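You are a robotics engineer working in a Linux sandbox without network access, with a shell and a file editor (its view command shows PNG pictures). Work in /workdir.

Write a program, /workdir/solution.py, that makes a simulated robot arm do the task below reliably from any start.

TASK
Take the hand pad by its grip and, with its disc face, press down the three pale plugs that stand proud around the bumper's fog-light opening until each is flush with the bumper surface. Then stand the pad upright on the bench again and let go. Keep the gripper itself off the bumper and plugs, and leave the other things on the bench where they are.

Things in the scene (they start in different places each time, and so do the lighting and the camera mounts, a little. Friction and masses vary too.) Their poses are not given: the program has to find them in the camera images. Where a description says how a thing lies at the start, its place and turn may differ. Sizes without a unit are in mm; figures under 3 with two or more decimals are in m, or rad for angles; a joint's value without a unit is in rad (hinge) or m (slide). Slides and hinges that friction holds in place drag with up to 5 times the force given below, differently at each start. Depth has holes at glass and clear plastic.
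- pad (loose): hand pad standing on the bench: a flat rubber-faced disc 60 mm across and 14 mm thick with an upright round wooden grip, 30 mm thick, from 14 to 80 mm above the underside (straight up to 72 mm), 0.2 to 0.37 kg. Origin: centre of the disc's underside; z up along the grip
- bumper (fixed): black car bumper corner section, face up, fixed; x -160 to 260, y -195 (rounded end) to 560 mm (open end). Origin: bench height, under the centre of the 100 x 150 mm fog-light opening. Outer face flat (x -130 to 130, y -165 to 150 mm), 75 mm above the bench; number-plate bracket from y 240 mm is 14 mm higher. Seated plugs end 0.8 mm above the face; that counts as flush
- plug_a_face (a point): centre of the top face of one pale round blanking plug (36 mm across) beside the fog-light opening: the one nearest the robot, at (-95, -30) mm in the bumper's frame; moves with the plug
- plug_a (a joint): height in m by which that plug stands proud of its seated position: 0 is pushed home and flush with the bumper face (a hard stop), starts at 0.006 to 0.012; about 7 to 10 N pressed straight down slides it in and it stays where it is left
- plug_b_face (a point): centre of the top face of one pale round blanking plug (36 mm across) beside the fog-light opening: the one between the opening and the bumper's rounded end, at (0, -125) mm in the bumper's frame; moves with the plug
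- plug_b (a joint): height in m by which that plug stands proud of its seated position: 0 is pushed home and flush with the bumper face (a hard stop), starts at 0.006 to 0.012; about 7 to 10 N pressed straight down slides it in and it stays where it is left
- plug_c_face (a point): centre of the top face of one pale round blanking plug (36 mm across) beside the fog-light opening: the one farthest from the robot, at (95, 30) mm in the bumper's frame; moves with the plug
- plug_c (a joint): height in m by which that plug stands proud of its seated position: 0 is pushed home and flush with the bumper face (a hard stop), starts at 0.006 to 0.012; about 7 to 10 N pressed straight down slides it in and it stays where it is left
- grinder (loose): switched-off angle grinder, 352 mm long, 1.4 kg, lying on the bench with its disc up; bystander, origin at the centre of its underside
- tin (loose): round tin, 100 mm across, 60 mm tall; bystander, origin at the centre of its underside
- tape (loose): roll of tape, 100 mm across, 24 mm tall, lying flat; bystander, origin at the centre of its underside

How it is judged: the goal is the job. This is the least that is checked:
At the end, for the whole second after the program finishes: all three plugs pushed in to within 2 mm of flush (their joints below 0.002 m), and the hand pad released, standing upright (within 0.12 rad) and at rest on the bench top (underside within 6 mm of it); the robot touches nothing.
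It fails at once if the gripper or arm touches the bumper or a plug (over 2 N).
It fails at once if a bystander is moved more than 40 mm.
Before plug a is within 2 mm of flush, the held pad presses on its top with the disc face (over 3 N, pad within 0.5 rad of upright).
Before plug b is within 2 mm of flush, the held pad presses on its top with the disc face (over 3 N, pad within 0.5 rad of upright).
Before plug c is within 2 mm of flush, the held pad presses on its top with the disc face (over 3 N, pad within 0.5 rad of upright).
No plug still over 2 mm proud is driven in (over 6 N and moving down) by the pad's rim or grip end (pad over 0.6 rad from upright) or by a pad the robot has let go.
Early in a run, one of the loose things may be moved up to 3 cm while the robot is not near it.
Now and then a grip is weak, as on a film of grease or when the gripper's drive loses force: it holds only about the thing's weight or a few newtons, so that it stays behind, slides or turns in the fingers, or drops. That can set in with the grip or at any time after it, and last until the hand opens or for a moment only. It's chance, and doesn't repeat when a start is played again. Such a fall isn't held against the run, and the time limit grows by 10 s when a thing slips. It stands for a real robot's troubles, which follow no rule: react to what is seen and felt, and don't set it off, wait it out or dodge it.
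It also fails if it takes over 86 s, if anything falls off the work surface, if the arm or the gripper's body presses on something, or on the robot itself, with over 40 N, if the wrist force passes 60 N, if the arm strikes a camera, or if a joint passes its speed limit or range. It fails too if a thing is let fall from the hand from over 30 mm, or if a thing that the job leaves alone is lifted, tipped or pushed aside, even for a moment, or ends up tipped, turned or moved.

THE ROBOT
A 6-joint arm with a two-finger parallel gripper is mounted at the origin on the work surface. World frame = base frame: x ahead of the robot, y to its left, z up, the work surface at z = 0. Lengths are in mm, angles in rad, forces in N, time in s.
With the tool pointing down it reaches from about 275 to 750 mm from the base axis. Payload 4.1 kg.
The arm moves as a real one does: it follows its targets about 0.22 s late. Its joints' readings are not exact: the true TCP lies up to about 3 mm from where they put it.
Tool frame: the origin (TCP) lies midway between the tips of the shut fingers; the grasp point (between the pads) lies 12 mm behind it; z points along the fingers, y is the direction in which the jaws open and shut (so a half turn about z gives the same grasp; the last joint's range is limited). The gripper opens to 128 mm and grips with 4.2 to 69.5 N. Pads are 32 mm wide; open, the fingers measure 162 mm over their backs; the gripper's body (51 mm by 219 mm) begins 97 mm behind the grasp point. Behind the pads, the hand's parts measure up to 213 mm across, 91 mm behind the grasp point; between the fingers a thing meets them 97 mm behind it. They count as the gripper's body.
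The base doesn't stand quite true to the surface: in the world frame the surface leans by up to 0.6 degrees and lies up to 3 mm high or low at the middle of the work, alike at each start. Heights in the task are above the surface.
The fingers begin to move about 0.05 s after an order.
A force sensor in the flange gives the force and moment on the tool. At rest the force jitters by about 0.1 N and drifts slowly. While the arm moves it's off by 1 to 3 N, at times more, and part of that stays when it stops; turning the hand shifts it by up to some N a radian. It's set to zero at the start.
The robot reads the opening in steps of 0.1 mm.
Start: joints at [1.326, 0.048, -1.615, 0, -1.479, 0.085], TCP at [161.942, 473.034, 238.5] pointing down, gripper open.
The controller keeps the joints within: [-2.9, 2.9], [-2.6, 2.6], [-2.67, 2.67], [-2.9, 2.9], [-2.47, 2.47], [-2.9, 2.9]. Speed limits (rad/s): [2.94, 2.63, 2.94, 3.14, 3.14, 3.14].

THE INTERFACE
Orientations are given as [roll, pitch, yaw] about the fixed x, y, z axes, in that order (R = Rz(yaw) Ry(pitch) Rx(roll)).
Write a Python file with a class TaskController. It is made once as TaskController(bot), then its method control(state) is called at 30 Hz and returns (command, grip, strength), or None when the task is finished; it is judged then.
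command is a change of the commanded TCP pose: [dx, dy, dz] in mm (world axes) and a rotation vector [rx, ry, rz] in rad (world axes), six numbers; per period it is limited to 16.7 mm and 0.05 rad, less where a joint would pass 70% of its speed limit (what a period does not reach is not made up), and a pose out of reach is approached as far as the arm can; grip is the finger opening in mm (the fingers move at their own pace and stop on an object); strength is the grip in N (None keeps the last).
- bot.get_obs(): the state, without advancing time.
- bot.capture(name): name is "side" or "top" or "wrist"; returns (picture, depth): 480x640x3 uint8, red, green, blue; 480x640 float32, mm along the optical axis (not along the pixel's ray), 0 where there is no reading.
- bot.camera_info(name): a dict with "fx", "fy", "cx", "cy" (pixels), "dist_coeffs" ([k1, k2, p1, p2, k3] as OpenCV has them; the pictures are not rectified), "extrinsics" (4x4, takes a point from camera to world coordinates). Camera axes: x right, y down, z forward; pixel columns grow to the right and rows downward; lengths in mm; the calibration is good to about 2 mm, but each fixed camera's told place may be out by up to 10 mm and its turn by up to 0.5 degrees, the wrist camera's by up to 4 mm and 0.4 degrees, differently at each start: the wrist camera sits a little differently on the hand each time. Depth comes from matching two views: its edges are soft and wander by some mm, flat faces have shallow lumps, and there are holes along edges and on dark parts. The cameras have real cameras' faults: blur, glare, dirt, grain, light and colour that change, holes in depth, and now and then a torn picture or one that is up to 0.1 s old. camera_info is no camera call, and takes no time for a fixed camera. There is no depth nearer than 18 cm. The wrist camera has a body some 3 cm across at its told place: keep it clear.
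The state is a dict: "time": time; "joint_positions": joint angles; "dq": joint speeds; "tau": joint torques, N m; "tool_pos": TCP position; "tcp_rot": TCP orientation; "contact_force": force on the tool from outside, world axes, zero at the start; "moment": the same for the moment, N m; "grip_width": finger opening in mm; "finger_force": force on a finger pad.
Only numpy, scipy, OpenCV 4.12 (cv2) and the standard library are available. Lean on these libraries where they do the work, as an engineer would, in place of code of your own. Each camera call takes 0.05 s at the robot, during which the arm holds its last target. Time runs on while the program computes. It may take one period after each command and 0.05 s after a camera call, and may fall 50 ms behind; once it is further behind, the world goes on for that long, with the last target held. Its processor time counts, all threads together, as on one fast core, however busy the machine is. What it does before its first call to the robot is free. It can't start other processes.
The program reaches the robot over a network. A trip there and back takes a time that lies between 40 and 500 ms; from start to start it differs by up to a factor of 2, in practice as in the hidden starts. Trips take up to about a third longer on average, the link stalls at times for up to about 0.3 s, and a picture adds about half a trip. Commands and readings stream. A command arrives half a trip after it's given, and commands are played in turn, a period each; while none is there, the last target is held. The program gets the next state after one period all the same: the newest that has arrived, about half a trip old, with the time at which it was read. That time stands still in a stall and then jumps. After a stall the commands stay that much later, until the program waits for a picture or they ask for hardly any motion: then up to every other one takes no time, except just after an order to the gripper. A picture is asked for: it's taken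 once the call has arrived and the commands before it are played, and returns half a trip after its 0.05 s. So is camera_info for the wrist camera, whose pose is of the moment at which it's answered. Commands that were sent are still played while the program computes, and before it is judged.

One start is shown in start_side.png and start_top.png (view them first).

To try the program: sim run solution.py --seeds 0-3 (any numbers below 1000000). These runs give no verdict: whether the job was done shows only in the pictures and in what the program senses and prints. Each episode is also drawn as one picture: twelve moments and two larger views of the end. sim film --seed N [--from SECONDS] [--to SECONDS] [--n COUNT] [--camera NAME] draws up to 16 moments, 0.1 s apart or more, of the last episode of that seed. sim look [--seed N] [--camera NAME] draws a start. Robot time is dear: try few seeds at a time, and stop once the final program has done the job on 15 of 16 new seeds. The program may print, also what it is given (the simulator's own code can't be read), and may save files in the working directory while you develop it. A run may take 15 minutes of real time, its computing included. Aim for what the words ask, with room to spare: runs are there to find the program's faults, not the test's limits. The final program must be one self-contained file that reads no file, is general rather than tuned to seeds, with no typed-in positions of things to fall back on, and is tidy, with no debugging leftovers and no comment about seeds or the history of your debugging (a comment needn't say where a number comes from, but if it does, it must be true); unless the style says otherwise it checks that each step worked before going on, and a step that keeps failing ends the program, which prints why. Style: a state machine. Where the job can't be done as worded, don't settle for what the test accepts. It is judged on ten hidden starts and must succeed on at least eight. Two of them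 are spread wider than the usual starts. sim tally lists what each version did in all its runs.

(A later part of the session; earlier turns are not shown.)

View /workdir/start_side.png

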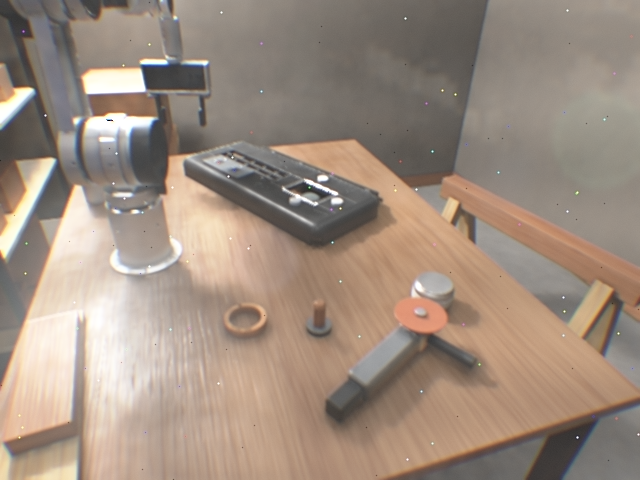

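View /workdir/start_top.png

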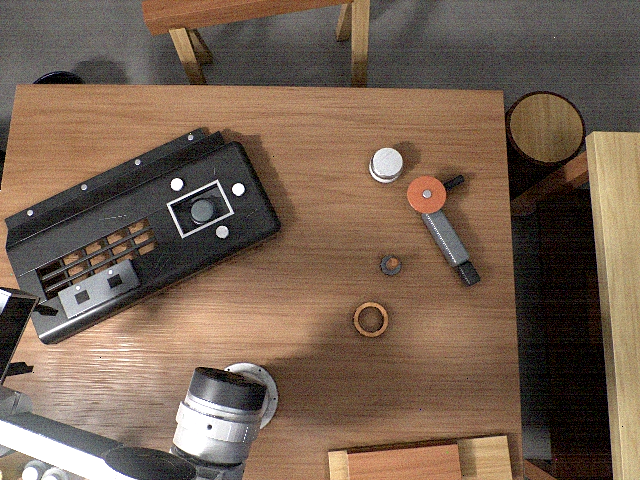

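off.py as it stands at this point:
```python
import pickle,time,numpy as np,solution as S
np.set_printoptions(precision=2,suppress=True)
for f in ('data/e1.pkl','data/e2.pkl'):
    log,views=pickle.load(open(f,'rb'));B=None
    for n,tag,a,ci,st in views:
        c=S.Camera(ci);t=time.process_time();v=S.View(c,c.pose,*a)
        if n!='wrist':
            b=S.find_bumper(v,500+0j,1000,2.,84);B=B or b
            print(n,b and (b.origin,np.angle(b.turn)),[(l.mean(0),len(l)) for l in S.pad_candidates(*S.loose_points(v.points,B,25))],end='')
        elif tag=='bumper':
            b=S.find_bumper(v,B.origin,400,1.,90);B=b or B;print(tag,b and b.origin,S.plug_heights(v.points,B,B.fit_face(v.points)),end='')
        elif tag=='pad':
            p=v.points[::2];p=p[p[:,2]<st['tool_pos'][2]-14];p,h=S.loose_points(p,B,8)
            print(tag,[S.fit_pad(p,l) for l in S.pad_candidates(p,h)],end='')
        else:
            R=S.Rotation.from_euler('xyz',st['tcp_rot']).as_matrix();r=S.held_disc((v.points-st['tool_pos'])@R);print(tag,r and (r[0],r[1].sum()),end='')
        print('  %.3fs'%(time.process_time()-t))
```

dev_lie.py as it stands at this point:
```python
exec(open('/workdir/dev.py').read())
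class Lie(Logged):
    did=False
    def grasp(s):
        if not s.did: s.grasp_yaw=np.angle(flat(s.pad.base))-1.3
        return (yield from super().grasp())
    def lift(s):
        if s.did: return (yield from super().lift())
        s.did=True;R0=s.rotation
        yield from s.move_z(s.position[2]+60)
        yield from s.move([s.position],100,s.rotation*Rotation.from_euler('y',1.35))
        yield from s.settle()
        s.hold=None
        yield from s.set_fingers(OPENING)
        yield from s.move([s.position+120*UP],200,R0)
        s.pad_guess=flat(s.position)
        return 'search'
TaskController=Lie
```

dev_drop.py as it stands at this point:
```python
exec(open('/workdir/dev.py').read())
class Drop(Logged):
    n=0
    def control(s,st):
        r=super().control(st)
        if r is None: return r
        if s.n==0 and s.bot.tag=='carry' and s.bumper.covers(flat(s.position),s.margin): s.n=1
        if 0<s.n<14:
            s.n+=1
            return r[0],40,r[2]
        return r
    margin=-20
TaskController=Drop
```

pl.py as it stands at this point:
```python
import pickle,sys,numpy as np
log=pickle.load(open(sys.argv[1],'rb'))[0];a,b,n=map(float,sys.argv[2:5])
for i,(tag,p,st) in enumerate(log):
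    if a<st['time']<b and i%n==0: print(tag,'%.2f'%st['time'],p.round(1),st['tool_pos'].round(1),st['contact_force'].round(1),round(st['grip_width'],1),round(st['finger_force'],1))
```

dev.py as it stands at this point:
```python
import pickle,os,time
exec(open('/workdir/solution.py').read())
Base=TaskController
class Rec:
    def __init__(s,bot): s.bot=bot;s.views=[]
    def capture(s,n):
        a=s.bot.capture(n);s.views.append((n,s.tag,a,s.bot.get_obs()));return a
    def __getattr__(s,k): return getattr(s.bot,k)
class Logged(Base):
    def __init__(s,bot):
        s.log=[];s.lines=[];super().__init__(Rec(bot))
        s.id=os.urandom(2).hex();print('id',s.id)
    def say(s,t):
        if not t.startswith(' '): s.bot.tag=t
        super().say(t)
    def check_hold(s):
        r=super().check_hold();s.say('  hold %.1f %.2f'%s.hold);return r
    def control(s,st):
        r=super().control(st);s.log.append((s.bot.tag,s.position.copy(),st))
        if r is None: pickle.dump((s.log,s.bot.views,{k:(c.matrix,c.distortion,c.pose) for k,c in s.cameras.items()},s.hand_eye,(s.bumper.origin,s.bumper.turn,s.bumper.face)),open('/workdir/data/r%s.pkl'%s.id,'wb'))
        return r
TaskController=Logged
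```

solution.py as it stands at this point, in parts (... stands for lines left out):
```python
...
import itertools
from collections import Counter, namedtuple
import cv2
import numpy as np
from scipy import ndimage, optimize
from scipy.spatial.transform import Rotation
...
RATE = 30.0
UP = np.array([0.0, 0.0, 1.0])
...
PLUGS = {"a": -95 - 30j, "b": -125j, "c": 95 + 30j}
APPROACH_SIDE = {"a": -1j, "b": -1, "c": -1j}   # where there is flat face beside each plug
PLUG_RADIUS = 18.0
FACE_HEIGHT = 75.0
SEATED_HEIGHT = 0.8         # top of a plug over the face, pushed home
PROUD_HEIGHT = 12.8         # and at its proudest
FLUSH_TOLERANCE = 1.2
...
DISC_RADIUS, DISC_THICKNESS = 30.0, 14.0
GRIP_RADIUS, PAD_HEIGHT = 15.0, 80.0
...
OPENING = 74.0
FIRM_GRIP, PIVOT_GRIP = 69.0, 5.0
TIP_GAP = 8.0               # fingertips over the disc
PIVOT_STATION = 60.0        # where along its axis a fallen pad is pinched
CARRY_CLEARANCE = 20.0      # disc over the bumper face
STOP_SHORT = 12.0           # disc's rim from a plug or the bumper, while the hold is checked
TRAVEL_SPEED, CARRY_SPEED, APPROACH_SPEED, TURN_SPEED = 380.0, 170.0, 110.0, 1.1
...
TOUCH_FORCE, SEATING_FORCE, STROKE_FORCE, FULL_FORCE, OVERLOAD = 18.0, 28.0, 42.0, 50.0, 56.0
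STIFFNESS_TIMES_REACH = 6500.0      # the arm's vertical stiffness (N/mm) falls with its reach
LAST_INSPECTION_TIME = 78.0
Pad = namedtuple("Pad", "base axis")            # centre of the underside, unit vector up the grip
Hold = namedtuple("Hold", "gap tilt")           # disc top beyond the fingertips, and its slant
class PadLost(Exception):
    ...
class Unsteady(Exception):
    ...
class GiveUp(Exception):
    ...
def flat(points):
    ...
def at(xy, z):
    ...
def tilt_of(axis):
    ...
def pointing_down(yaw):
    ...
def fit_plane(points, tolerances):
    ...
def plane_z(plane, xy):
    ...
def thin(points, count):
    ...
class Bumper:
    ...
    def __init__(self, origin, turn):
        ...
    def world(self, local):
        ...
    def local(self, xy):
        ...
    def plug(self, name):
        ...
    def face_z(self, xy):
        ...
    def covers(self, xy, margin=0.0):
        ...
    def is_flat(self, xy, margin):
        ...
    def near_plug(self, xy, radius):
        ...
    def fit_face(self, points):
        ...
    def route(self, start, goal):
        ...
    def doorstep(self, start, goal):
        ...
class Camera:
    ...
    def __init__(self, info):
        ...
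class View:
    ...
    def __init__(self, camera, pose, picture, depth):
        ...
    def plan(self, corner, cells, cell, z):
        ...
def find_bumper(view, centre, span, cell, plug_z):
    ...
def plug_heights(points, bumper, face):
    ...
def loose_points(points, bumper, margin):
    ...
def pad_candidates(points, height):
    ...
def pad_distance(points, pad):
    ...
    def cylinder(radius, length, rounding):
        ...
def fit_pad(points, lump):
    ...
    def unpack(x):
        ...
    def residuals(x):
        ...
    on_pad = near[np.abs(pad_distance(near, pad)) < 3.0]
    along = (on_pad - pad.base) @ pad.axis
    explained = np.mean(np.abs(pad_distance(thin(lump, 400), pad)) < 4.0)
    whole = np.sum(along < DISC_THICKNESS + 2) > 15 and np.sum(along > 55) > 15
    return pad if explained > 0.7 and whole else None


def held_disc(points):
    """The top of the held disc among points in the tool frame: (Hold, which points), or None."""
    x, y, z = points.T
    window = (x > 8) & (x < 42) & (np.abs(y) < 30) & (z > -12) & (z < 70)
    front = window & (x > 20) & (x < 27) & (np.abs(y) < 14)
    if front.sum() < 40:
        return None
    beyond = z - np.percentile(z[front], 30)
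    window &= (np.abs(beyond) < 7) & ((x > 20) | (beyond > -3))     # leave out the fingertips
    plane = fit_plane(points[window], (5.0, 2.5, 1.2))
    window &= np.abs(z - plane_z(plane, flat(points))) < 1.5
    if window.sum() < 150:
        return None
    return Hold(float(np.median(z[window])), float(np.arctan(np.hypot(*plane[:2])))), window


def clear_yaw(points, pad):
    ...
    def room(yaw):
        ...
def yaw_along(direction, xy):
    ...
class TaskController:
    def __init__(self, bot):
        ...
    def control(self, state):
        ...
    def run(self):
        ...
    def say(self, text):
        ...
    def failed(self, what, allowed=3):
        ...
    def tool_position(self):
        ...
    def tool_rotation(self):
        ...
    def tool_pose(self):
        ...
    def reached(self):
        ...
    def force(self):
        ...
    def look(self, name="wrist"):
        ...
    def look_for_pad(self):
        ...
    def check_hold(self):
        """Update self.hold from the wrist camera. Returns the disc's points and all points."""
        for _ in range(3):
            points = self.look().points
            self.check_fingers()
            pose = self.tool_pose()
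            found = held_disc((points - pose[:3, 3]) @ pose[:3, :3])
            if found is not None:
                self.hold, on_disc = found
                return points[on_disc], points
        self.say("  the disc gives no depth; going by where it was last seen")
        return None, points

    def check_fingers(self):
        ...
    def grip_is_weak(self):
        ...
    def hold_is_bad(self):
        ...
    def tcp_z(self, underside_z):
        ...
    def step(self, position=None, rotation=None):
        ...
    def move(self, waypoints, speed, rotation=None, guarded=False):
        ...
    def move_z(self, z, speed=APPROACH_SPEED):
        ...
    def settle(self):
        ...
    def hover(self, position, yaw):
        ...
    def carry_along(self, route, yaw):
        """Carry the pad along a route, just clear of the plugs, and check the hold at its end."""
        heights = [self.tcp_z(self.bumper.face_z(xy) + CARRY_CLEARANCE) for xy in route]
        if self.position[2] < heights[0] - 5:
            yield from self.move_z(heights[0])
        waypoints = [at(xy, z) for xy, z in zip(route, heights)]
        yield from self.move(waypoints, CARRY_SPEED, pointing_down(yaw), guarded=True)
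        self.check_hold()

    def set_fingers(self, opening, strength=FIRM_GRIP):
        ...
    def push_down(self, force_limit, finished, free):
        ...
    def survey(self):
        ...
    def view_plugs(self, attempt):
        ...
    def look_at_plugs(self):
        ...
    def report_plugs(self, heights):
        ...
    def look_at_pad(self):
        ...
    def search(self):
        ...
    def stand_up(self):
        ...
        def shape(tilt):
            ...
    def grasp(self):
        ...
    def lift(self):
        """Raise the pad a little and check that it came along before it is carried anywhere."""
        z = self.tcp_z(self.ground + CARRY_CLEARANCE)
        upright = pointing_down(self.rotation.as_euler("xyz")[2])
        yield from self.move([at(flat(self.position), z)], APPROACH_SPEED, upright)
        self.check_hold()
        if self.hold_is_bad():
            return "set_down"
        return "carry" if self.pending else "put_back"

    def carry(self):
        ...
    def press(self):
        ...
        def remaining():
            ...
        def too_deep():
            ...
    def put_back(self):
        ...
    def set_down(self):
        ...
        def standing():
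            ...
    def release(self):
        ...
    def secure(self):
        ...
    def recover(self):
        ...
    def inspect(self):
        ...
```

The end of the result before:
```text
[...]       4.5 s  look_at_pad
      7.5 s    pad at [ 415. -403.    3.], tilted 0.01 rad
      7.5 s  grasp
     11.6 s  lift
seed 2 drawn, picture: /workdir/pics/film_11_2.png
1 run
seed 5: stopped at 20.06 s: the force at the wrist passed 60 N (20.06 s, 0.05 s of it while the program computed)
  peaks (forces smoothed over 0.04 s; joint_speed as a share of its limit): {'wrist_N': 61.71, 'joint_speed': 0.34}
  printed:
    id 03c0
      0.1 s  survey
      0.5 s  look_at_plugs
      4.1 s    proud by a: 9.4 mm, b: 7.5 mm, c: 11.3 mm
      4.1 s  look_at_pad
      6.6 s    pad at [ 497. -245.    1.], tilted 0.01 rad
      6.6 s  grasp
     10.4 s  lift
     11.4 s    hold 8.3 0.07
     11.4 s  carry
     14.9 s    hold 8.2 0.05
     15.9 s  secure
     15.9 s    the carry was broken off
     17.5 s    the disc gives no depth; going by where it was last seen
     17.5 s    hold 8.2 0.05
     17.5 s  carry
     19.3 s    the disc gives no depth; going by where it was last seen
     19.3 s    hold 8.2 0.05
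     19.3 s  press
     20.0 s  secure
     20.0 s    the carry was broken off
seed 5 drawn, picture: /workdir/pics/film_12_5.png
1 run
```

```bash
cd /workdir; sim film --seed 5 --from 14.9 --to 20 --camera wrist
```

View /workdir/pics/film_11_2.png

```text
picture: /workdir/pics/part_1_5.png
```

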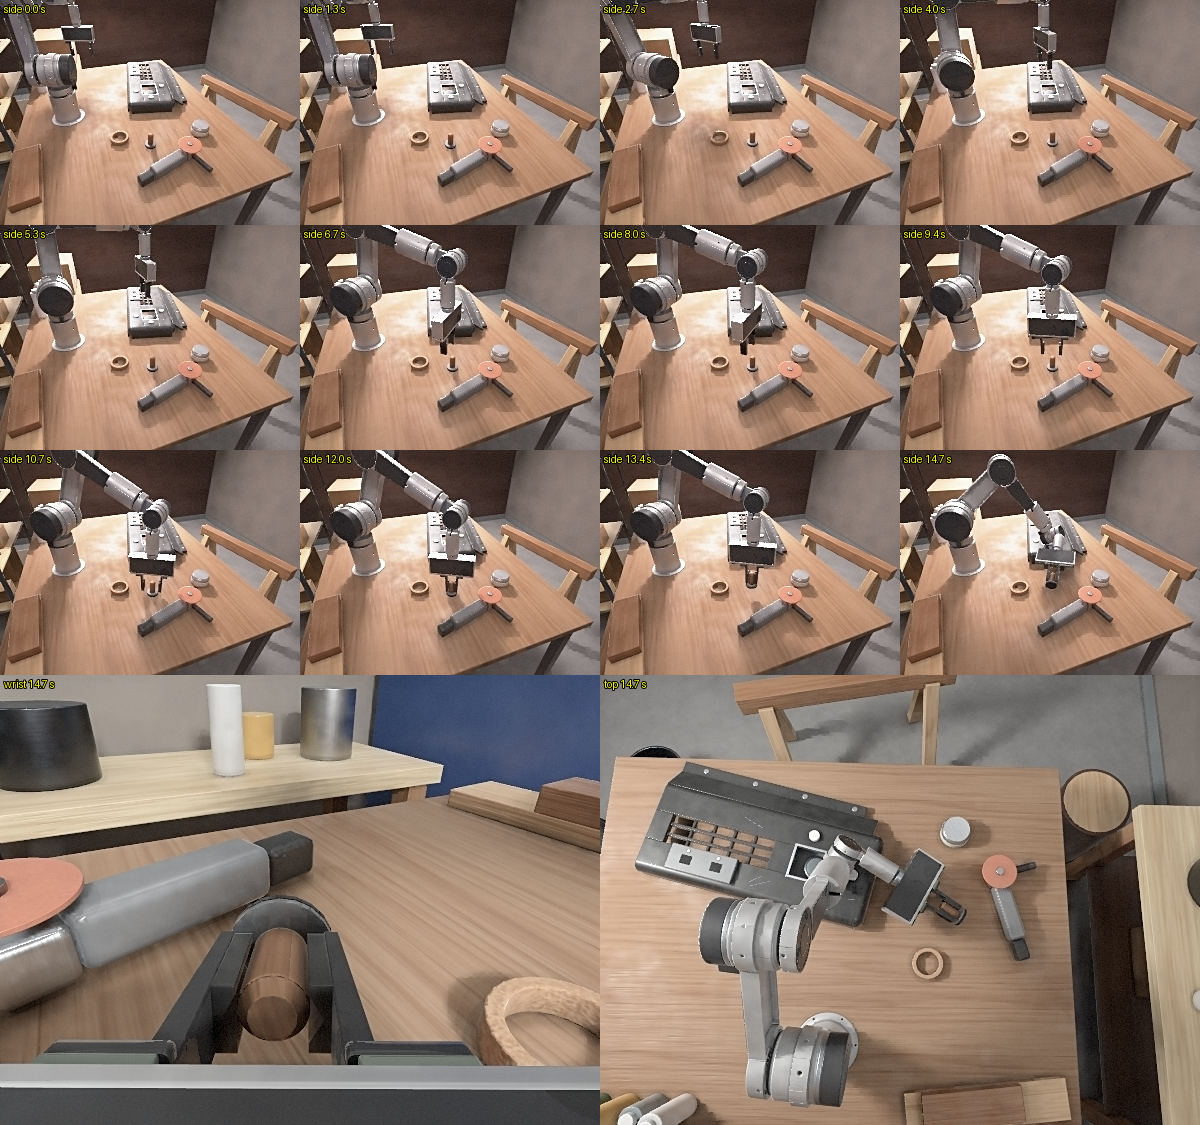

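View /workdir/pics/part_1_5.png

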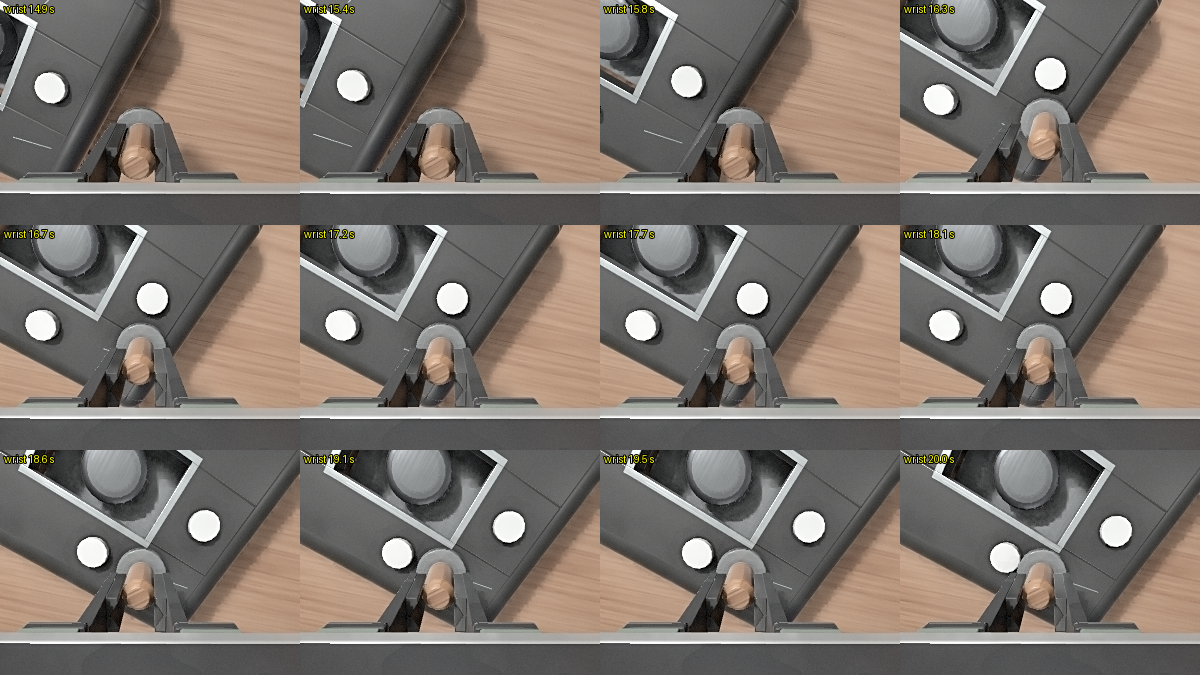

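```bash
cd /workdir; cat > ed.py <<'E'
s=open('/workdir/solution.py').read()
def rep(a,b):
    global s
    assert s.count(a)==1,(s.count(a),a)
    s=s.replace(a,b)
def between(a,b,new):
    global s
    i=s.index(a);j=s.index(b,i);s=s[:i]+new+s[j:]
def save(): open('/workdir/solution.py','w').write(s)
E
python3 - <<'E'
exec(open('ed.py').read())
between("def held_disc","    plane = fit_plane(points[window]",'''def held_disc(points, deepest):
    """The top of the held disc among points in the tool frame: (Hold, which points), or None.

    It is the level at which most points lie between the fingertips and the deepest it can be.
    """
    x, y, z = points.T
    window = (x > 8) & (np.hypot(x, y) < 40) & (z > -12) & (z < deepest)
    counts, edges = np.histogram(z[window & (x > 19)], np.arange(-12.0, 80.0))
    beyond = z - edges[np.argmax(np.convolve(counts, np.ones(3), "same"))] - 0.5
    window &= (np.abs(beyond) < 7) & ((x > 19) | (beyond > -3))     # leave out the fingertips
    if window.sum() < 300:
        return None
''')
rep("if window.sum() < 150:","if window.sum() < 300:")
rep("""            found = held_disc((points - pose[:3, 3]) @ pose[:3, :3])
""","""            here = flat(pose[:3, 3])
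            over_bumper = self.bumper.covers(here, DISC_RADIUS + STOP_SHORT)
            floor = self.bumper.face_z(here) - (0.0 if over_bumper else FACE_HEIGHT)
            found = held_disc((points - pose[:3, 3]) @ pose[:3, :3], pose[2, 3] - floor - 6.0)
""")
rep("""        self.check_hold()
        if not self.hold_is_bad():
""","""        disc, _ = self.check_hold()
        if disc is not None and not self.hold_is_bad():
""")
save()
s=open('dev.py').read()
s=s.replace("if r is None: pickle.dump","if r is None or (s.bot.tag in('secure','stand_up') and s.log[-2][0]!=s.bot.tag) or (s.log[-2:][0][0]=='secure' and s.bot.tag!='secure'): pickle.dump")
open('dev.py','w').write(s)
s=open('dev_lie.py').read().replace("+60","+130")
open('dev_lie.py','w').write(s)
E
sed -i "s/@R);print/@R,st['tool_pos'][2]-88);print/" off.py; OMP_NUM_THREADS=1 python3 off.py | grep -E "Hold|None"
sim run dev_lie.py --seeds 2-2; sim run dev_drop.py --seeds 5-5
```

```text
lift (Hold(gap=4.24906472857394, tilt=0.04177792581076939), np.int64(2764))  0.013s
go1 (Hold(gap=4.958535065093289, tilt=0.041335159611921565), np.int64(2846))  0.012s
up1 (Hold(gap=3.9910954852750122, tilt=0.037963145055738896), np.int64(2884))  0.012s
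go0 (Hold(gap=4.9082965499868525, tilt=0.04277388500442361), np.int64(2659))  0.012s
up0 (Hold(gap=3.9918724198355333, tilt=0.037428031182095645), np.int64(2904))  0.013s
go2 (Hold(gap=5.595305464843682, tilt=0.04264273942705471), np.int64(2879))  0.013s
up2 (Hold(gap=3.4601551933020303, tilt=0.038593893275240036), np.int64(2829))  0.013s
back None  0.010s
lift (Hold(gap=5.866199428564474, tilt=0.03665227791691836), np.int64(3239))  0.013s
go1 (Hold(gap=6.978770795411323, tilt=0.028471432226825678), np.int64(3202))  0.015s
up1 (Hold(gap=7.728551365218112, tilt=0.033938469648829614), np.int64(3029))  0.013s
go0 (Hold(gap=7.0523022595372495, tilt=0.032227829382245506), np.int64(3221))  0.014s
up0 (Hold(gap=7.64857166134533, tilt=0.02826286800332672), np.int64(3172))  0.014s
go2 (Hold(gap=7.571353339394834, tilt=0.034454372744779214), np.int64(3020))  0.016s
up2 (Hold(gap=7.725767776573003, tilt=0.02835683329346011), np.int64(3132))  0.015s
back None  0.012s
seed 2: ran (96.31 s, 0.43 s of it while the program computed)
  peaks (forces smoothed over 0.04 s; joint_speed as a share of its limit): {'wrist_N': 22.82, 'joint_speed': 0.36}
  printed:
    id bf16
      0.2 s  survey
      0.6 s  look_at_plugs
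      4.5 s    proud by a: 7.8 mm, b: 9.1 mm, c: 11.3 mm
      4.5 s  look_at_pad
      7.5 s    pad at [ 415. -403.    3.], tilted 0.01 rad
      7.5 s  grasp
     11.6 s  lift
     18.3 s  search
     21.8 s  look_at_pad
     24.0 s    pad at [ 425. -371.   36.], tilted 1.83 rad
     24.0 s  stand_up
     24.0 s    the pad lies on its side
     31.7 s  release
     33.2 s  look_at_pad
     36.0 s    pad at [ 394. -417.   36.], tilted 1.83 rad
     36.0 s  stand_up
     36.0 s    the pad lies on its side
     43.7 s  release
     45.1 s  look_at_pad
     47.8 s    pad at [ 373. -447.    3.], tilted 0.01 rad
     47.8 s  grasp
     50.9 s  lift
     52.0 s    hold 8.2 0.03
     52.0 s  carry
     55.8 s    hold 8.1 0.03
     57.5 s    hold 8.1 0.03
     57.5 s  press
     64.2 s    hold 8.1 0.04
     64.2 s    plug a: -0.2 mm proud under 24 N
     64.2 s  lift
     65.3 s    hold 8.1 0.03
     65.3 s  carry
     66.9 s    hold 8.1 0.03
     66.9 s  press
     73.2 s    hold 8.1 0.03
     73.2 s    plug b: -0.2 mm proud under 25 N
     73.2 s  lift
     74.3 s    hold 8.2 0.03
     74.3 s  carry
     76.2 s    hold 8.2 0.03
     76.2 s  press
     82.0 s    hold 8.2 0.03
     82.0 s    plug c: -0.2 mm proud under 23 N
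     82.0 s  lift
     83.1 s    hold 8.2 0.03
     83.1 s  put_back
     87.4 s    hold 8.1 0.03
     87.4 s  set_down
     91.0 s    down, -0.5 mm from the expected height
     91.6 s  release
     93.2 s  look_at_pad
     94.7 s    pad at [ 372. -447.    4.], tilted 0.01 rad
     94.7 s  inspect
     94.7 s    proud by a: unseen, b: unseen, c: unseen
     94.7 s  DONE: the plugs are flush and the pad stands on the bench
seed 2 drawn, picture: /workdir/pics/film_13_2.png
1 run
seed 5: ran (82.04 s, 0.17 s of it while the program computed)
  peaks (forces smoothed over 0.04 s; joint_speed as a share of its limit): {'wrist_N': 24.9, 'joint_speed': 0.35}
  printed:
    id 302a
      0.1 s  survey
      0.5 s  look_at_plugs
      4.1 s    proud by a: 9.4 mm, b: 7.5 mm, c: 11.3 mm
      4.1 s  look_at_pad
      6.6 s    pad at [ 497. -245.    1.], tilted 0.01 rad
      6.6 s  grasp
     10.4 s  lift
     11.4 s    hold 8.3 0.07
     11.4 s  carry
     14.9 s    hold 8.2 0.05
     15.9 s  secure
     15.9 s    the carry was broken off
     16.9 s    hold 28.8 0.02
     16.9 s    disc moved 21 mm and 0.02 rad in the fingers, which grip with 17 N
     16.9 s    the grip did not hold
     16.9 s  set_down
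     19.0 s    down, 2.1 mm from the expected height
     19.5 s  release
     20.9 s  look_at_pad
     22.6 s    pad at [415.  -5.  77.], tilted 0.00 rad
     22.6 s  grasp
     26.9 s  lift
     27.9 s    hold 25.9 0.03
     27.9 s    disc moved 18 mm and 0.03 rad in the fingers, which grip with 19 N
     27.9 s    the grip did not hold
     27.9 s  set_down
     29.9 s    down, 1.8 mm from the expected height
     30.4 s  release
     31.9 s  look_at_pad
     34.7 s    pad at [416.  -5.  77.], tilted 0.00 rad
     34.7 s  grasp
     39.0 s  lift
     40.0 s    hold 8.7 0.06
     40.0 s  carry
     42.4 s    hold 8.6 0.06
     42.4 s  press
     48.4 s    hold 8.7 0.06
     48.4 s    plug a: -0.2 mm proud under 25 N
     48.4 s  lift
     49.5 s    hold 8.7 0.06
     49.5 s  carry
     51.0 s    hold 8.7 0.06
     51.0 s  press
     56.8 s    hold 8.6 0.06
     56.8 s    plug b: -0.3 mm proud under 25 N
     56.8 s  lift
     57.8 s    hold 8.7 0.06
     57.8 s  carry
     59.6 s    hold 8.7 0.05
     59.6 s  press
     64.8 s    hold 8.7 0.07
     64.8 s    plug c: -0.3 mm proud under 23 N
     64.8 s  lift
     65.8 s    hold 8.7 0.06
     65.8 s  put_back
     68.9 s    hold 8.7 0.07
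     68.9 s  set_down
     72.6 s    down, -1.9 mm from the expected height
     73.2 s  release
     74.8 s  look_at_pad
     77.2 s    pad at [ 498. -245.    1.], tilted 0.01 rad
     77.2 s  inspect
     80.5 s    proud by a: -0.0 mm, b: -0.1 mm, c: 0.0 mm
     80.5 s  DONE: the plugs are flush and the pad stands on the bench
seed 5 drawn, picture: /workdir/pics/film_14_5.png
1 run
```

```bash
cd /workdir; python3 pl.py data/rbf16.pkl 24 44 7; sim film --seed 2 --from 28 --to 32.5 --camera wrist --n 12
cat > off2.py <<'E'
import pickle,sys,numpy as np,solution as S,cv2
np.set_printoptions(precision=2,suppress=True)
log,views,cams,X,(o,t,face)=pickle.load(open(sys.argv[1],'rb'))
B=S.Bumper(o,t);B.face=face
K,d,_=cams['wrist'];C=S.Camera(dict(fx=K[0,0],fy=K[1,1],cx=K[0,2],cy=K[1,2],dist_coeffs=d,extrinsics=np.eye(4)))
for n,tag,a,st in views:
    if tag!='look_at_pad':continue
    T=np.eye(4);T[:3,:3]=S.Rotation.from_euler('xyz',st['tcp_rot']).as_matrix();T[:3,3]=st['tool_pos']
    p=S.View(C,T@X,*a).points[::2];p=p[p[:,2]<st['tool_pos'][2]-14];p,h=S.loose_points(p,B,8)
    for l in S.pad_candidates(p,h):
        pad=S.fit_pad(p,l)
        if pad:
            q=p[(S.pad_distance(p,pad)>12)&(abs(S.flat(p)-S.flat(pad.base))<85)]-pad.base
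            print(st['time'],pad,len(q),q[::max(1,len(q)//6)].round(0).tolist(),np.mean(abs(S.pad_distance(l,pad))<4))
E
python3 off2.py data/r302a.pkl;python3 off2.py data/rbf16.pkl
```

```text
stand_up 24.04 [ 422.1 -326.3  135. ] [ 422.4 -325.8  135.6] [-2.3 -0.7  0.7] 74.1 0.0
stand_up 24.24 [ 423.5 -326.1  135. ] [ 422.3 -325.8  135.6] [-1.9 -0.5  0.8] 74.1 0.0
stand_up 24.51 [ 428.5 -325.2  135. ] [ 422.3 -325.8  135.5] [-1.9 -0.9  0.5] 74.1 0.0
stand_up 24.73 [ 434.2 -324.1  135. ] [ 423.5 -325.3  135. ] [-2.4 -1.5 -1. ] 74.1 0.0
stand_up 24.98 [ 439.8 -323.1  135. ] [ 428.7 -324.7  135.1] [-2.7  0.7 -0.4] 74.1 0.0
stand_up 25.21 [ 445.5 -322.1  135. ] [ 434.2 -323.6  135. ] [-2.2  0.3 -0.6] 74.1 0.0
stand_up 25.44 [ 451. -321.  135.] [ 439.9 -322.6  135. ] [-3.  -0.3 -0.8] 74.1 0.0
stand_up 25.68 [ 454.1 -320.5  135. ] [ 445.5 -321.6  135. ] [-2.3  0.3  0.2] 74.1 0.0
stand_up 25.91 [ 454.3 -320.4  134.9] [ 450.9 -320.6  135. ] [-1.7 -0.1 -1.1] 74.1 0.0
stand_up 26.14 [ 454.3 -320.4  126.3] [ 454.  -320.   134.8] [-2.6  0.7 -0.2] 74.1 0.0
stand_up 26.38 [ 454.3 -320.4  102.5] [ 454.3 -319.9  135. ] [-3.   0.6 -0.3] 74.1 0.0
stand_up 26.61 [ 454.3 -320.4   77.3] [ 455.3 -320.5  126.1] [-1.5  1.2  0.4] 74.1 0.0
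stand_up 26.84 [ 454.3 -320.4   52.1] [ 454.  -319.7  102.2] [-2.3  0.3  0.6] 74.1 0.0
stand_up 27.07 [ 454.3 -320.4   27.2] [ 454.4 -319.9   77.8] [-2.2  2.  -0.3] 74.1 0.0
stand_up 27.31 [ 454.3 -320.4   13.2] [ 454.6 -320.    52.9] [-2.3  1.6  0.1] 74.1 0.0
stand_up 27.54 [ 454.3 -320.4   12.4] [ 454.3 -319.8   28.5] [-1.9  0.9 -0.1] 74.1 0.0
stand_up 27.77 [ 454.3 -320.4   12.4] [ 453.9 -319.6   15. ] [-1.8  0.9 -0.1] 74.1 0.0
stand_up 28.01 [ 454.3 -320.4   12.4] [ 455.  -320.3   14.1] [-1.7  1.1  0.2] 74.1 0.0
stand_up 28.23 [ 454.3 -320.4   12.4] [ 454.7 -320.1   13.5] [-1.8  1.   0.5] 74.1 0.0
stand_up 28.48 [ 454.3 -320.4   12.4] [ 454.5 -320.    13. ] [-2.   1.   0.4] 37.2 0.9
stand_up 28.71 [ 454.3 -320.5   12.5] [ 454.6 -320.1   13. ] [-1.9  0.5  0.6] 30.7 4.9
stand_up 28.94 [ 453.5 -321.8   16.5] [ 454.7 -320.1   13. ] [-2.3  1.1  0.5] 29.9 5.0
stand_up 29.17 [ 450.9 -326.3   27.1] [ 454.6 -320.1   12.9] [-1.8  0.9  0.6] 29.8 5.0
stand_up 29.41 [ 447.3 -332.5   37.5] [ 452.7 -320.4   16.3] [-2.1  1.3 -1.8] 29.8 5.0
stand_up 29.64 [ 442.9 -340.2   46.4] [ 451.3 -326.2   28. ] [-1.3  0.2 -1.5] 29.8 5.0
stand_up 29.87 [ 437.6 -349.2   53.6] [ 447.7 -332.    37.6] [-2.4  0.9 -2. ] 29.8 5.0
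stand_up 30.10 [ 431.9 -359.2   58.6] [ 443.1 -339.5   46.3] [-1.4  1.1 -2.7] 29.8 5.0
stand_up 30.34 [ 425.7 -369.8   61.4] [ 437.9 -348.8   53.8] [-1.3  1.6 -0.6] 29.8 5.0
stand_up 30.57 [ 419.4 -380.7   61.9] [ 432.1 -358.7   58.9] [-1.2  1.3 -0.6] 29.8 5.0
stand_up 30.81 [ 413.1 -391.4   59.9] [ 426.3 -369.5   62.4] [-0.7  1.9  0.8] 29.8 5.0
stand_up 31.04 [ 407.8 -400.7   56.3] [ 419.8 -380.2   62.3] [-1.   2.7  1.4] 29.8 5.0
stand_up 31.27 [ 406.3 -403.2   55.1] [ 413.5 -390.2   60.5] [-0.3  3.3  3. ] 29.8 5.0
stand_up 31.50 [ 406.3 -403.2   55.1] [ 408.2 -399.    56.9] [-1.   1.9  1.8] 29.8 5.0
release 31.74 [ 406.3 -403.2   55.1] [ 406.5 -402.    55.7] [-1.3  2.8  2.4] 29.8 5.0
release 31.98 [ 406.3 -403.2   55.1] [ 406.5 -402.4   55.7] [-2.1  2.7  1.1] 29.8 5.0
release 32.20 [ 406.3 -403.2   55.1] [ 406.7 -402.8   55.7] [-2.2  1.6 -0.2] 56.9 0.0
release 32.44 [ 406.3 -403.2   55.7] [ 406.6 -402.8   55.6] [-2.   1.7 -0.2] 73.9 0.0
release 32.67 [ 406.3 -403.2   73.8] [ 406.6 -402.8   55.6] [-2.   1.6 -0.3] 74.1 0.0
release 32.91 [ 406.3 -403.2  111. ] [ 406.2 -402.5   56.3] [-2.6  1.  -1. ] 74.1 0.0
release 33.14 [ 406.3 -403.2  124.8] [ 405.8 -402.1   75.6] [-2.5  0.6 -1.5] 74.1 0.0
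look_at_pad 33.38 [ 406.2 -403.1  125.1] [ 408.2 -404.2  111.8] [-2.4  0.8 -0.1] 74.1 0.0
look_at_pad 33.61 [ 404.3 -401.2  126.1] [ 406.9 -403.1  123.5] [-1.8  0.9  0.3] 74.1 0.0
look_at_pad 33.84 [ 400.9 -397.8  128.1] [ 405.7 -402.1  124. ] [-2.5  0.6 -0.7] 74.1 0.0
look_at_pad 34.07 [ 397.5 -394.4  130. ] [ 404.5 -401.   126.2] [-1.   1.1  0.9] 74.1 0.0
look_at_pad 34.31 [ 394.  -391.   131.9] [ 400.8 -397.9  128.2] [-0.8  0.4  0.4] 74.1 0.0
look_at_pad 34.54 [ 390.6 -387.6  133.9] [ 397.1 -394.8  130.2] [-1.9  1.  -0.5] 74.1 0.0
look_at_pad 34.77 [ 388.7 -385.7  134.9] [ 393.8 -391.5  132.1] [-2.1 -0.9  0.1] 74.1 0.0
look_at_pad 35.00 [ 388.6 -385.6  135. ] [ 390.5 -388.2  134. ] [-3.  -0.3  0.1] 74.1 0.0
look_at_pad 35.24 [ 388.6 -385.6  135. ] [ 388.5 -386.3  135.3] [-0.7 -1.  -0.1] 74.1 0.0
look_at_pad 35.48 [ 388.6 -385.6  135. ] [ 388.6 -385.5  135.3] [-2.1 -0.9 -0.4] 74.1 0.0
stand_up 36.19 [ 388.7 -385.5  135. ] [ 388.7 -385.1  135.5] [-1.4 -0.7 -0.3] 74.1 0.0
stand_up 36.42 [ 391.6 -383.9  135. ] [ 388.7 -385.1  135.5] [-1.4 -0.8 -0.2] 74.1 0.0
stand_up 36.66 [ 397.9 -380.3  135. ] [ 389.  -384.8  135.5] [-1.8 -1.   0.1] 74.1 0.0
stand_up 36.88 [ 404.5 -376.6  135. ] [ 392.1 -382.7  135.9] [-1.6 -1.1 -0.3] 74.1 0.0
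stand_up 37.12 [ 411.  -372.9  135. ] [ 398.5 -379.1  135.8] [-0.9 -0.2  0. ] 74.1 0.0
stand_up 37.36 [ 417.5 -369.2  135. ] [ 405.1 -375.3  135.7] [-2.3  1.9  0.7] 74.1 0.0
stand_up 37.59 [ 421.8 -366.7  135. ] [ 411.6 -371.6  135.7] [-1.8 -1.2  0.6] 74.1 0.0
stand_up 37.82 [ 422.2 -366.5  135. ] [ 417.8 -368.1  135.7] [-1.4  0.3 -0.2] 74.1 0.0
stand_up 38.05 [ 422.2 -366.5  128.8] [ 421.6 -365.9  135.6] [-1.9  0.8  0. ] 74.1 0.0
stand_up 38.29 [ 422.2 -366.5  106.2] [ 422.2 -365.6  135.3] [-3.1  0.6 -0.3] 74.1 0.0
stand_up 38.52 [ 422.2 -366.5   80.9] [ 423.2 -366.6  126.8] [-1.8  1.6  0.4] 74.1 0.0
stand_up 38.76 [ 422.2 -366.5   55.7] [ 421.9 -365.7  103.1] [-2.8  2.  -0.9] 74.1 0.0
stand_up 38.99 [ 422.2 -366.5   30.6] [ 422.3 -366.    78.7] [-2.2  1.  -0.6] 74.1 0.0
stand_up 39.23 [ 422.2 -366.5   14. ] [ 422.4 -366.1   53.8] [-1.8  1.   0.1] 74.1 0.0
stand_up 39.45 [ 422.2 -366.5   12.5] [ 422.2 -365.9   30.1] [-1.1  1.4 -0.2] 74.1 0.0
stand_up 39.69 [ 422.2 -366.5   12.5] [ 421.8 -365.6   15.2] [-1.8  1.   0.1] 74.1 0.0
stand_up 39.92 [ 422.2 -366.5   12.5] [ 422.9 -366.4   14.2] [-2.5  1.5 -0.1] 74.1 0.0
stand_up 40.15 [ 422.2 -366.5   12.5] [ 422.6 -366.2   13.6] [-2.1  0.6 -0.2] 74.1 0.0
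stand_up 40.38 [ 422.2 -366.5   12.5] [ 422.5 -366.1   13.1] [-0.6  0.9  0.1] 33.7 0.1
stand_up 40.62 [ 422.2 -366.5   12.5] [ 422.4 -366.1   13.1] [-1.7  1.  -0.2] 30.7 4.9
stand_up 40.86 [ 421.7 -367.4   15.4] [ 422.5 -366.1   13.1] [-1.7  0.8 -0.1] 30.7 4.9
stand_up 41.08 [ 419.3 -371.7   25.6] [ 422.5 -366.1   13.1] [-1.6  0.9 -0.2] 30.7 4.9
stand_up 41.33 [ 415.9 -377.7   36.1] [ 421.  -366.2   15.4] [-1.7  0.6 -2.2] 30.7 4.9
stand_up 41.56 [ 411.8 -385.3   45.3] [ 419.3 -371.5   26.6] [-1.7 -0.  -2.4] 29.8 5.0
stand_up 41.79 [ 406.8 -394.2   52.7] [ 416.  -377.8   37. ] [-1.7  1.7 -3.8] 29.8 5.0
stand_up 42.02 [ 401.3 -404.1   58. ] [ 411.7 -385.3   45.8] [-1.6  1.6 -2.3] 29.8 5.0
stand_up 42.25 [ 395.3 -414.8   61.2] [ 407.  -393.8   52.9] [-1.3  0.8 -1.3] 29.8 5.0
stand_up 42.49 [ 389.2 -425.8   61.9] [ 401.5 -404.3   59.1] [-1.6  1.3 -1.3] 29.8 5.0
stand_up 42.72 [ 383.2 -436.7   60.3] [ 396.  -414.6   62.1] [-2.1  2.6  4. ] 29.8 5.0
stand_up 42.95 [ 377.7 -446.6   56.8] [ 389.9 -425.7   62.8] [-1.1  0.8  5.6] 29.8 5.0
stand_up 43.19 [ 375.8 -450.1   55.2] [ 383.4 -436.9   61.2] [-1.9 -0.4  5.8] 29.8 5.0
stand_up 43.42 [ 375.7 -450.1   55.1] [ 377.9 -446.    57.6] [-1.2  0.8  3. ] 29.8 5.0
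release 43.66 [ 375.7 -450.1   55.1] [ 375.6 -448.5   55.2] [-1.9  1.  -0.3] 29.8 5.0
release 43.89 [ 375.7 -450.1   55.1] [ 375.9 -449.    55.5] [-1.1  1.3 -3.2] 29.2 69.6
picture: /workdir/pics/part_2_2.png
6.625 Pad(base=array([ 497.2 , -245.26,    0.87]), axis=array([0.01, 0.01, 1.  ])) 45 [[-55.0, -55.0, 11.0], [18.0, 71.0, 46.0], [9.0, 82.0, 7.0], [-28.0, -54.0, 95.0], [4.0, 64.0, 44.0], [-8.0, 82.0, 14.0], [-20.0, 69.0, 68.0]] 0.994475138121547
22.575 Pad(base=array([415.29,  -5.43,  76.88]), axis=array([-0., -0.,  1.])) 40 [[36.0, -74.0, -66.0], [-0.0, -63.0, -69.0], [-11.0, -58.0, -63.0], [-46.0, -47.0, -67.0], [-56.0, -43.0, -62.0], [-71.0, -36.0, -59.0], [-45.0, 57.0, 45.0]] 0.9961464354527938
34.6917 Pad(base=array([416.44,  -5.13,  76.71]), axis=array([0., 0., 1.])) 48 [[36.0, -74.0, -61.0], [-0.0, -62.0, -65.0], [-41.0, -48.0, -66.0], [-52.0, -43.0, -58.0], [-71.0, -38.0, -63.0], [-50.0, 62.0, 25.0]] 0.9981114258734656
77.15 Pad(base=array([ 497.9 , -245.18,    0.95]), axis=array([ 0.01, -0.  ,  1.  ])) 21 [[-72.0, -41.0, 10.0], [-62.0, -40.0, 41.0], [-15.0, 82.0, 8.0], [-17.0, 79.0, 14.0], [-22.0, 82.0, 12.0], [-17.0, 75.0, 45.0], [-32.0, 66.0, 101.0]] 0.997148288973384
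7.4833 Pad(base=array([ 414.69, -403.1 ,    3.16]), axis=array([0.01, 0.01, 1.  ])) 17 [[21.0, 80.0, 39.0], [22.0, 55.0, 92.0], [-81.0, -6.0, 9.0], [4.0, 80.0, 8.0], [-58.0, -32.0, 109.0], [-66.0, -32.0, 96.0], [-3.0, 85.0, 42.0], [-6.0, 59.0, 106.0], [-12.0, 64.0, 110.0]] 0.9981916817359855
23.9583 Pad(base=array([ 425.21, -370.63,   35.71]), axis=array([ 0.48,  0.84, -0.26])) 14 [[-75.0, 2.0, -22.0], [-78.0, 0.0, -24.0], [-65.0, 10.0, -11.0], [-74.0, -0.0, -13.0], [-80.0, 0.0, -22.0], [-83.0, 1.0, -24.0], [-84.0, 2.0, -20.0]] 1.0
23.9583 Pad(base=array([ 370.78, -582.7 ,   37.17]), axis=array([0.96, 0.29, 0.07])) 59 [[77.0, 36.0, -21.0], [73.0, 35.0, -22.0], [66.0, 33.0, -20.0], [53.0, 30.0, -21.0], [47.0, 26.0, -24.0], [39.0, 25.0, -21.0], [27.0, 20.0, -26.0]] 0.8620209059233449
36.0083 Pad(base=array([ 394.  , -417.24,   35.7 ]), axis=array([ 0.47,  0.85, -0.25])) 31 [[-31.0, 16.0, -25.0], [-23.0, 36.0, -25.0], [-79.0, 2.0, -21.0], [-77.0, 5.0, -22.0], [25.0, 78.0, 38.0], [-81.0, -4.0, -8.0], [14.0, 81.0, 73.0]] 1.0
47.7833 Pad(base=array([ 372.95, -446.75,    3.07]), axis=array([0.01, 0.01, 1.  ])) 24 [[27.0, 79.0, 38.0], [-84.0, -2.0, 12.0], [15.0, 83.0, 9.0], [15.0, 73.0, 37.0], [-65.0, -20.0, 98.0], [9.0, 67.0, 97.0]] 0.9972196478220574
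94.7167 Pad(base=array([ 372.21, -447.26,    4.02]), axis=array([0.01, 0.01, 1.  ])) 19 [[21.0, 82.0, 28.0], [-76.0, 9.0, 13.0], [33.0, 57.0, 107.0], [-70.0, -15.0, 77.0], [-76.0, -14.0, 76.0], [-75.0, -14.0, 90.0], [4.0, 70.0, 101.0]] 0.9936305732484076
```

View /workdir/pics/part_2_2.png

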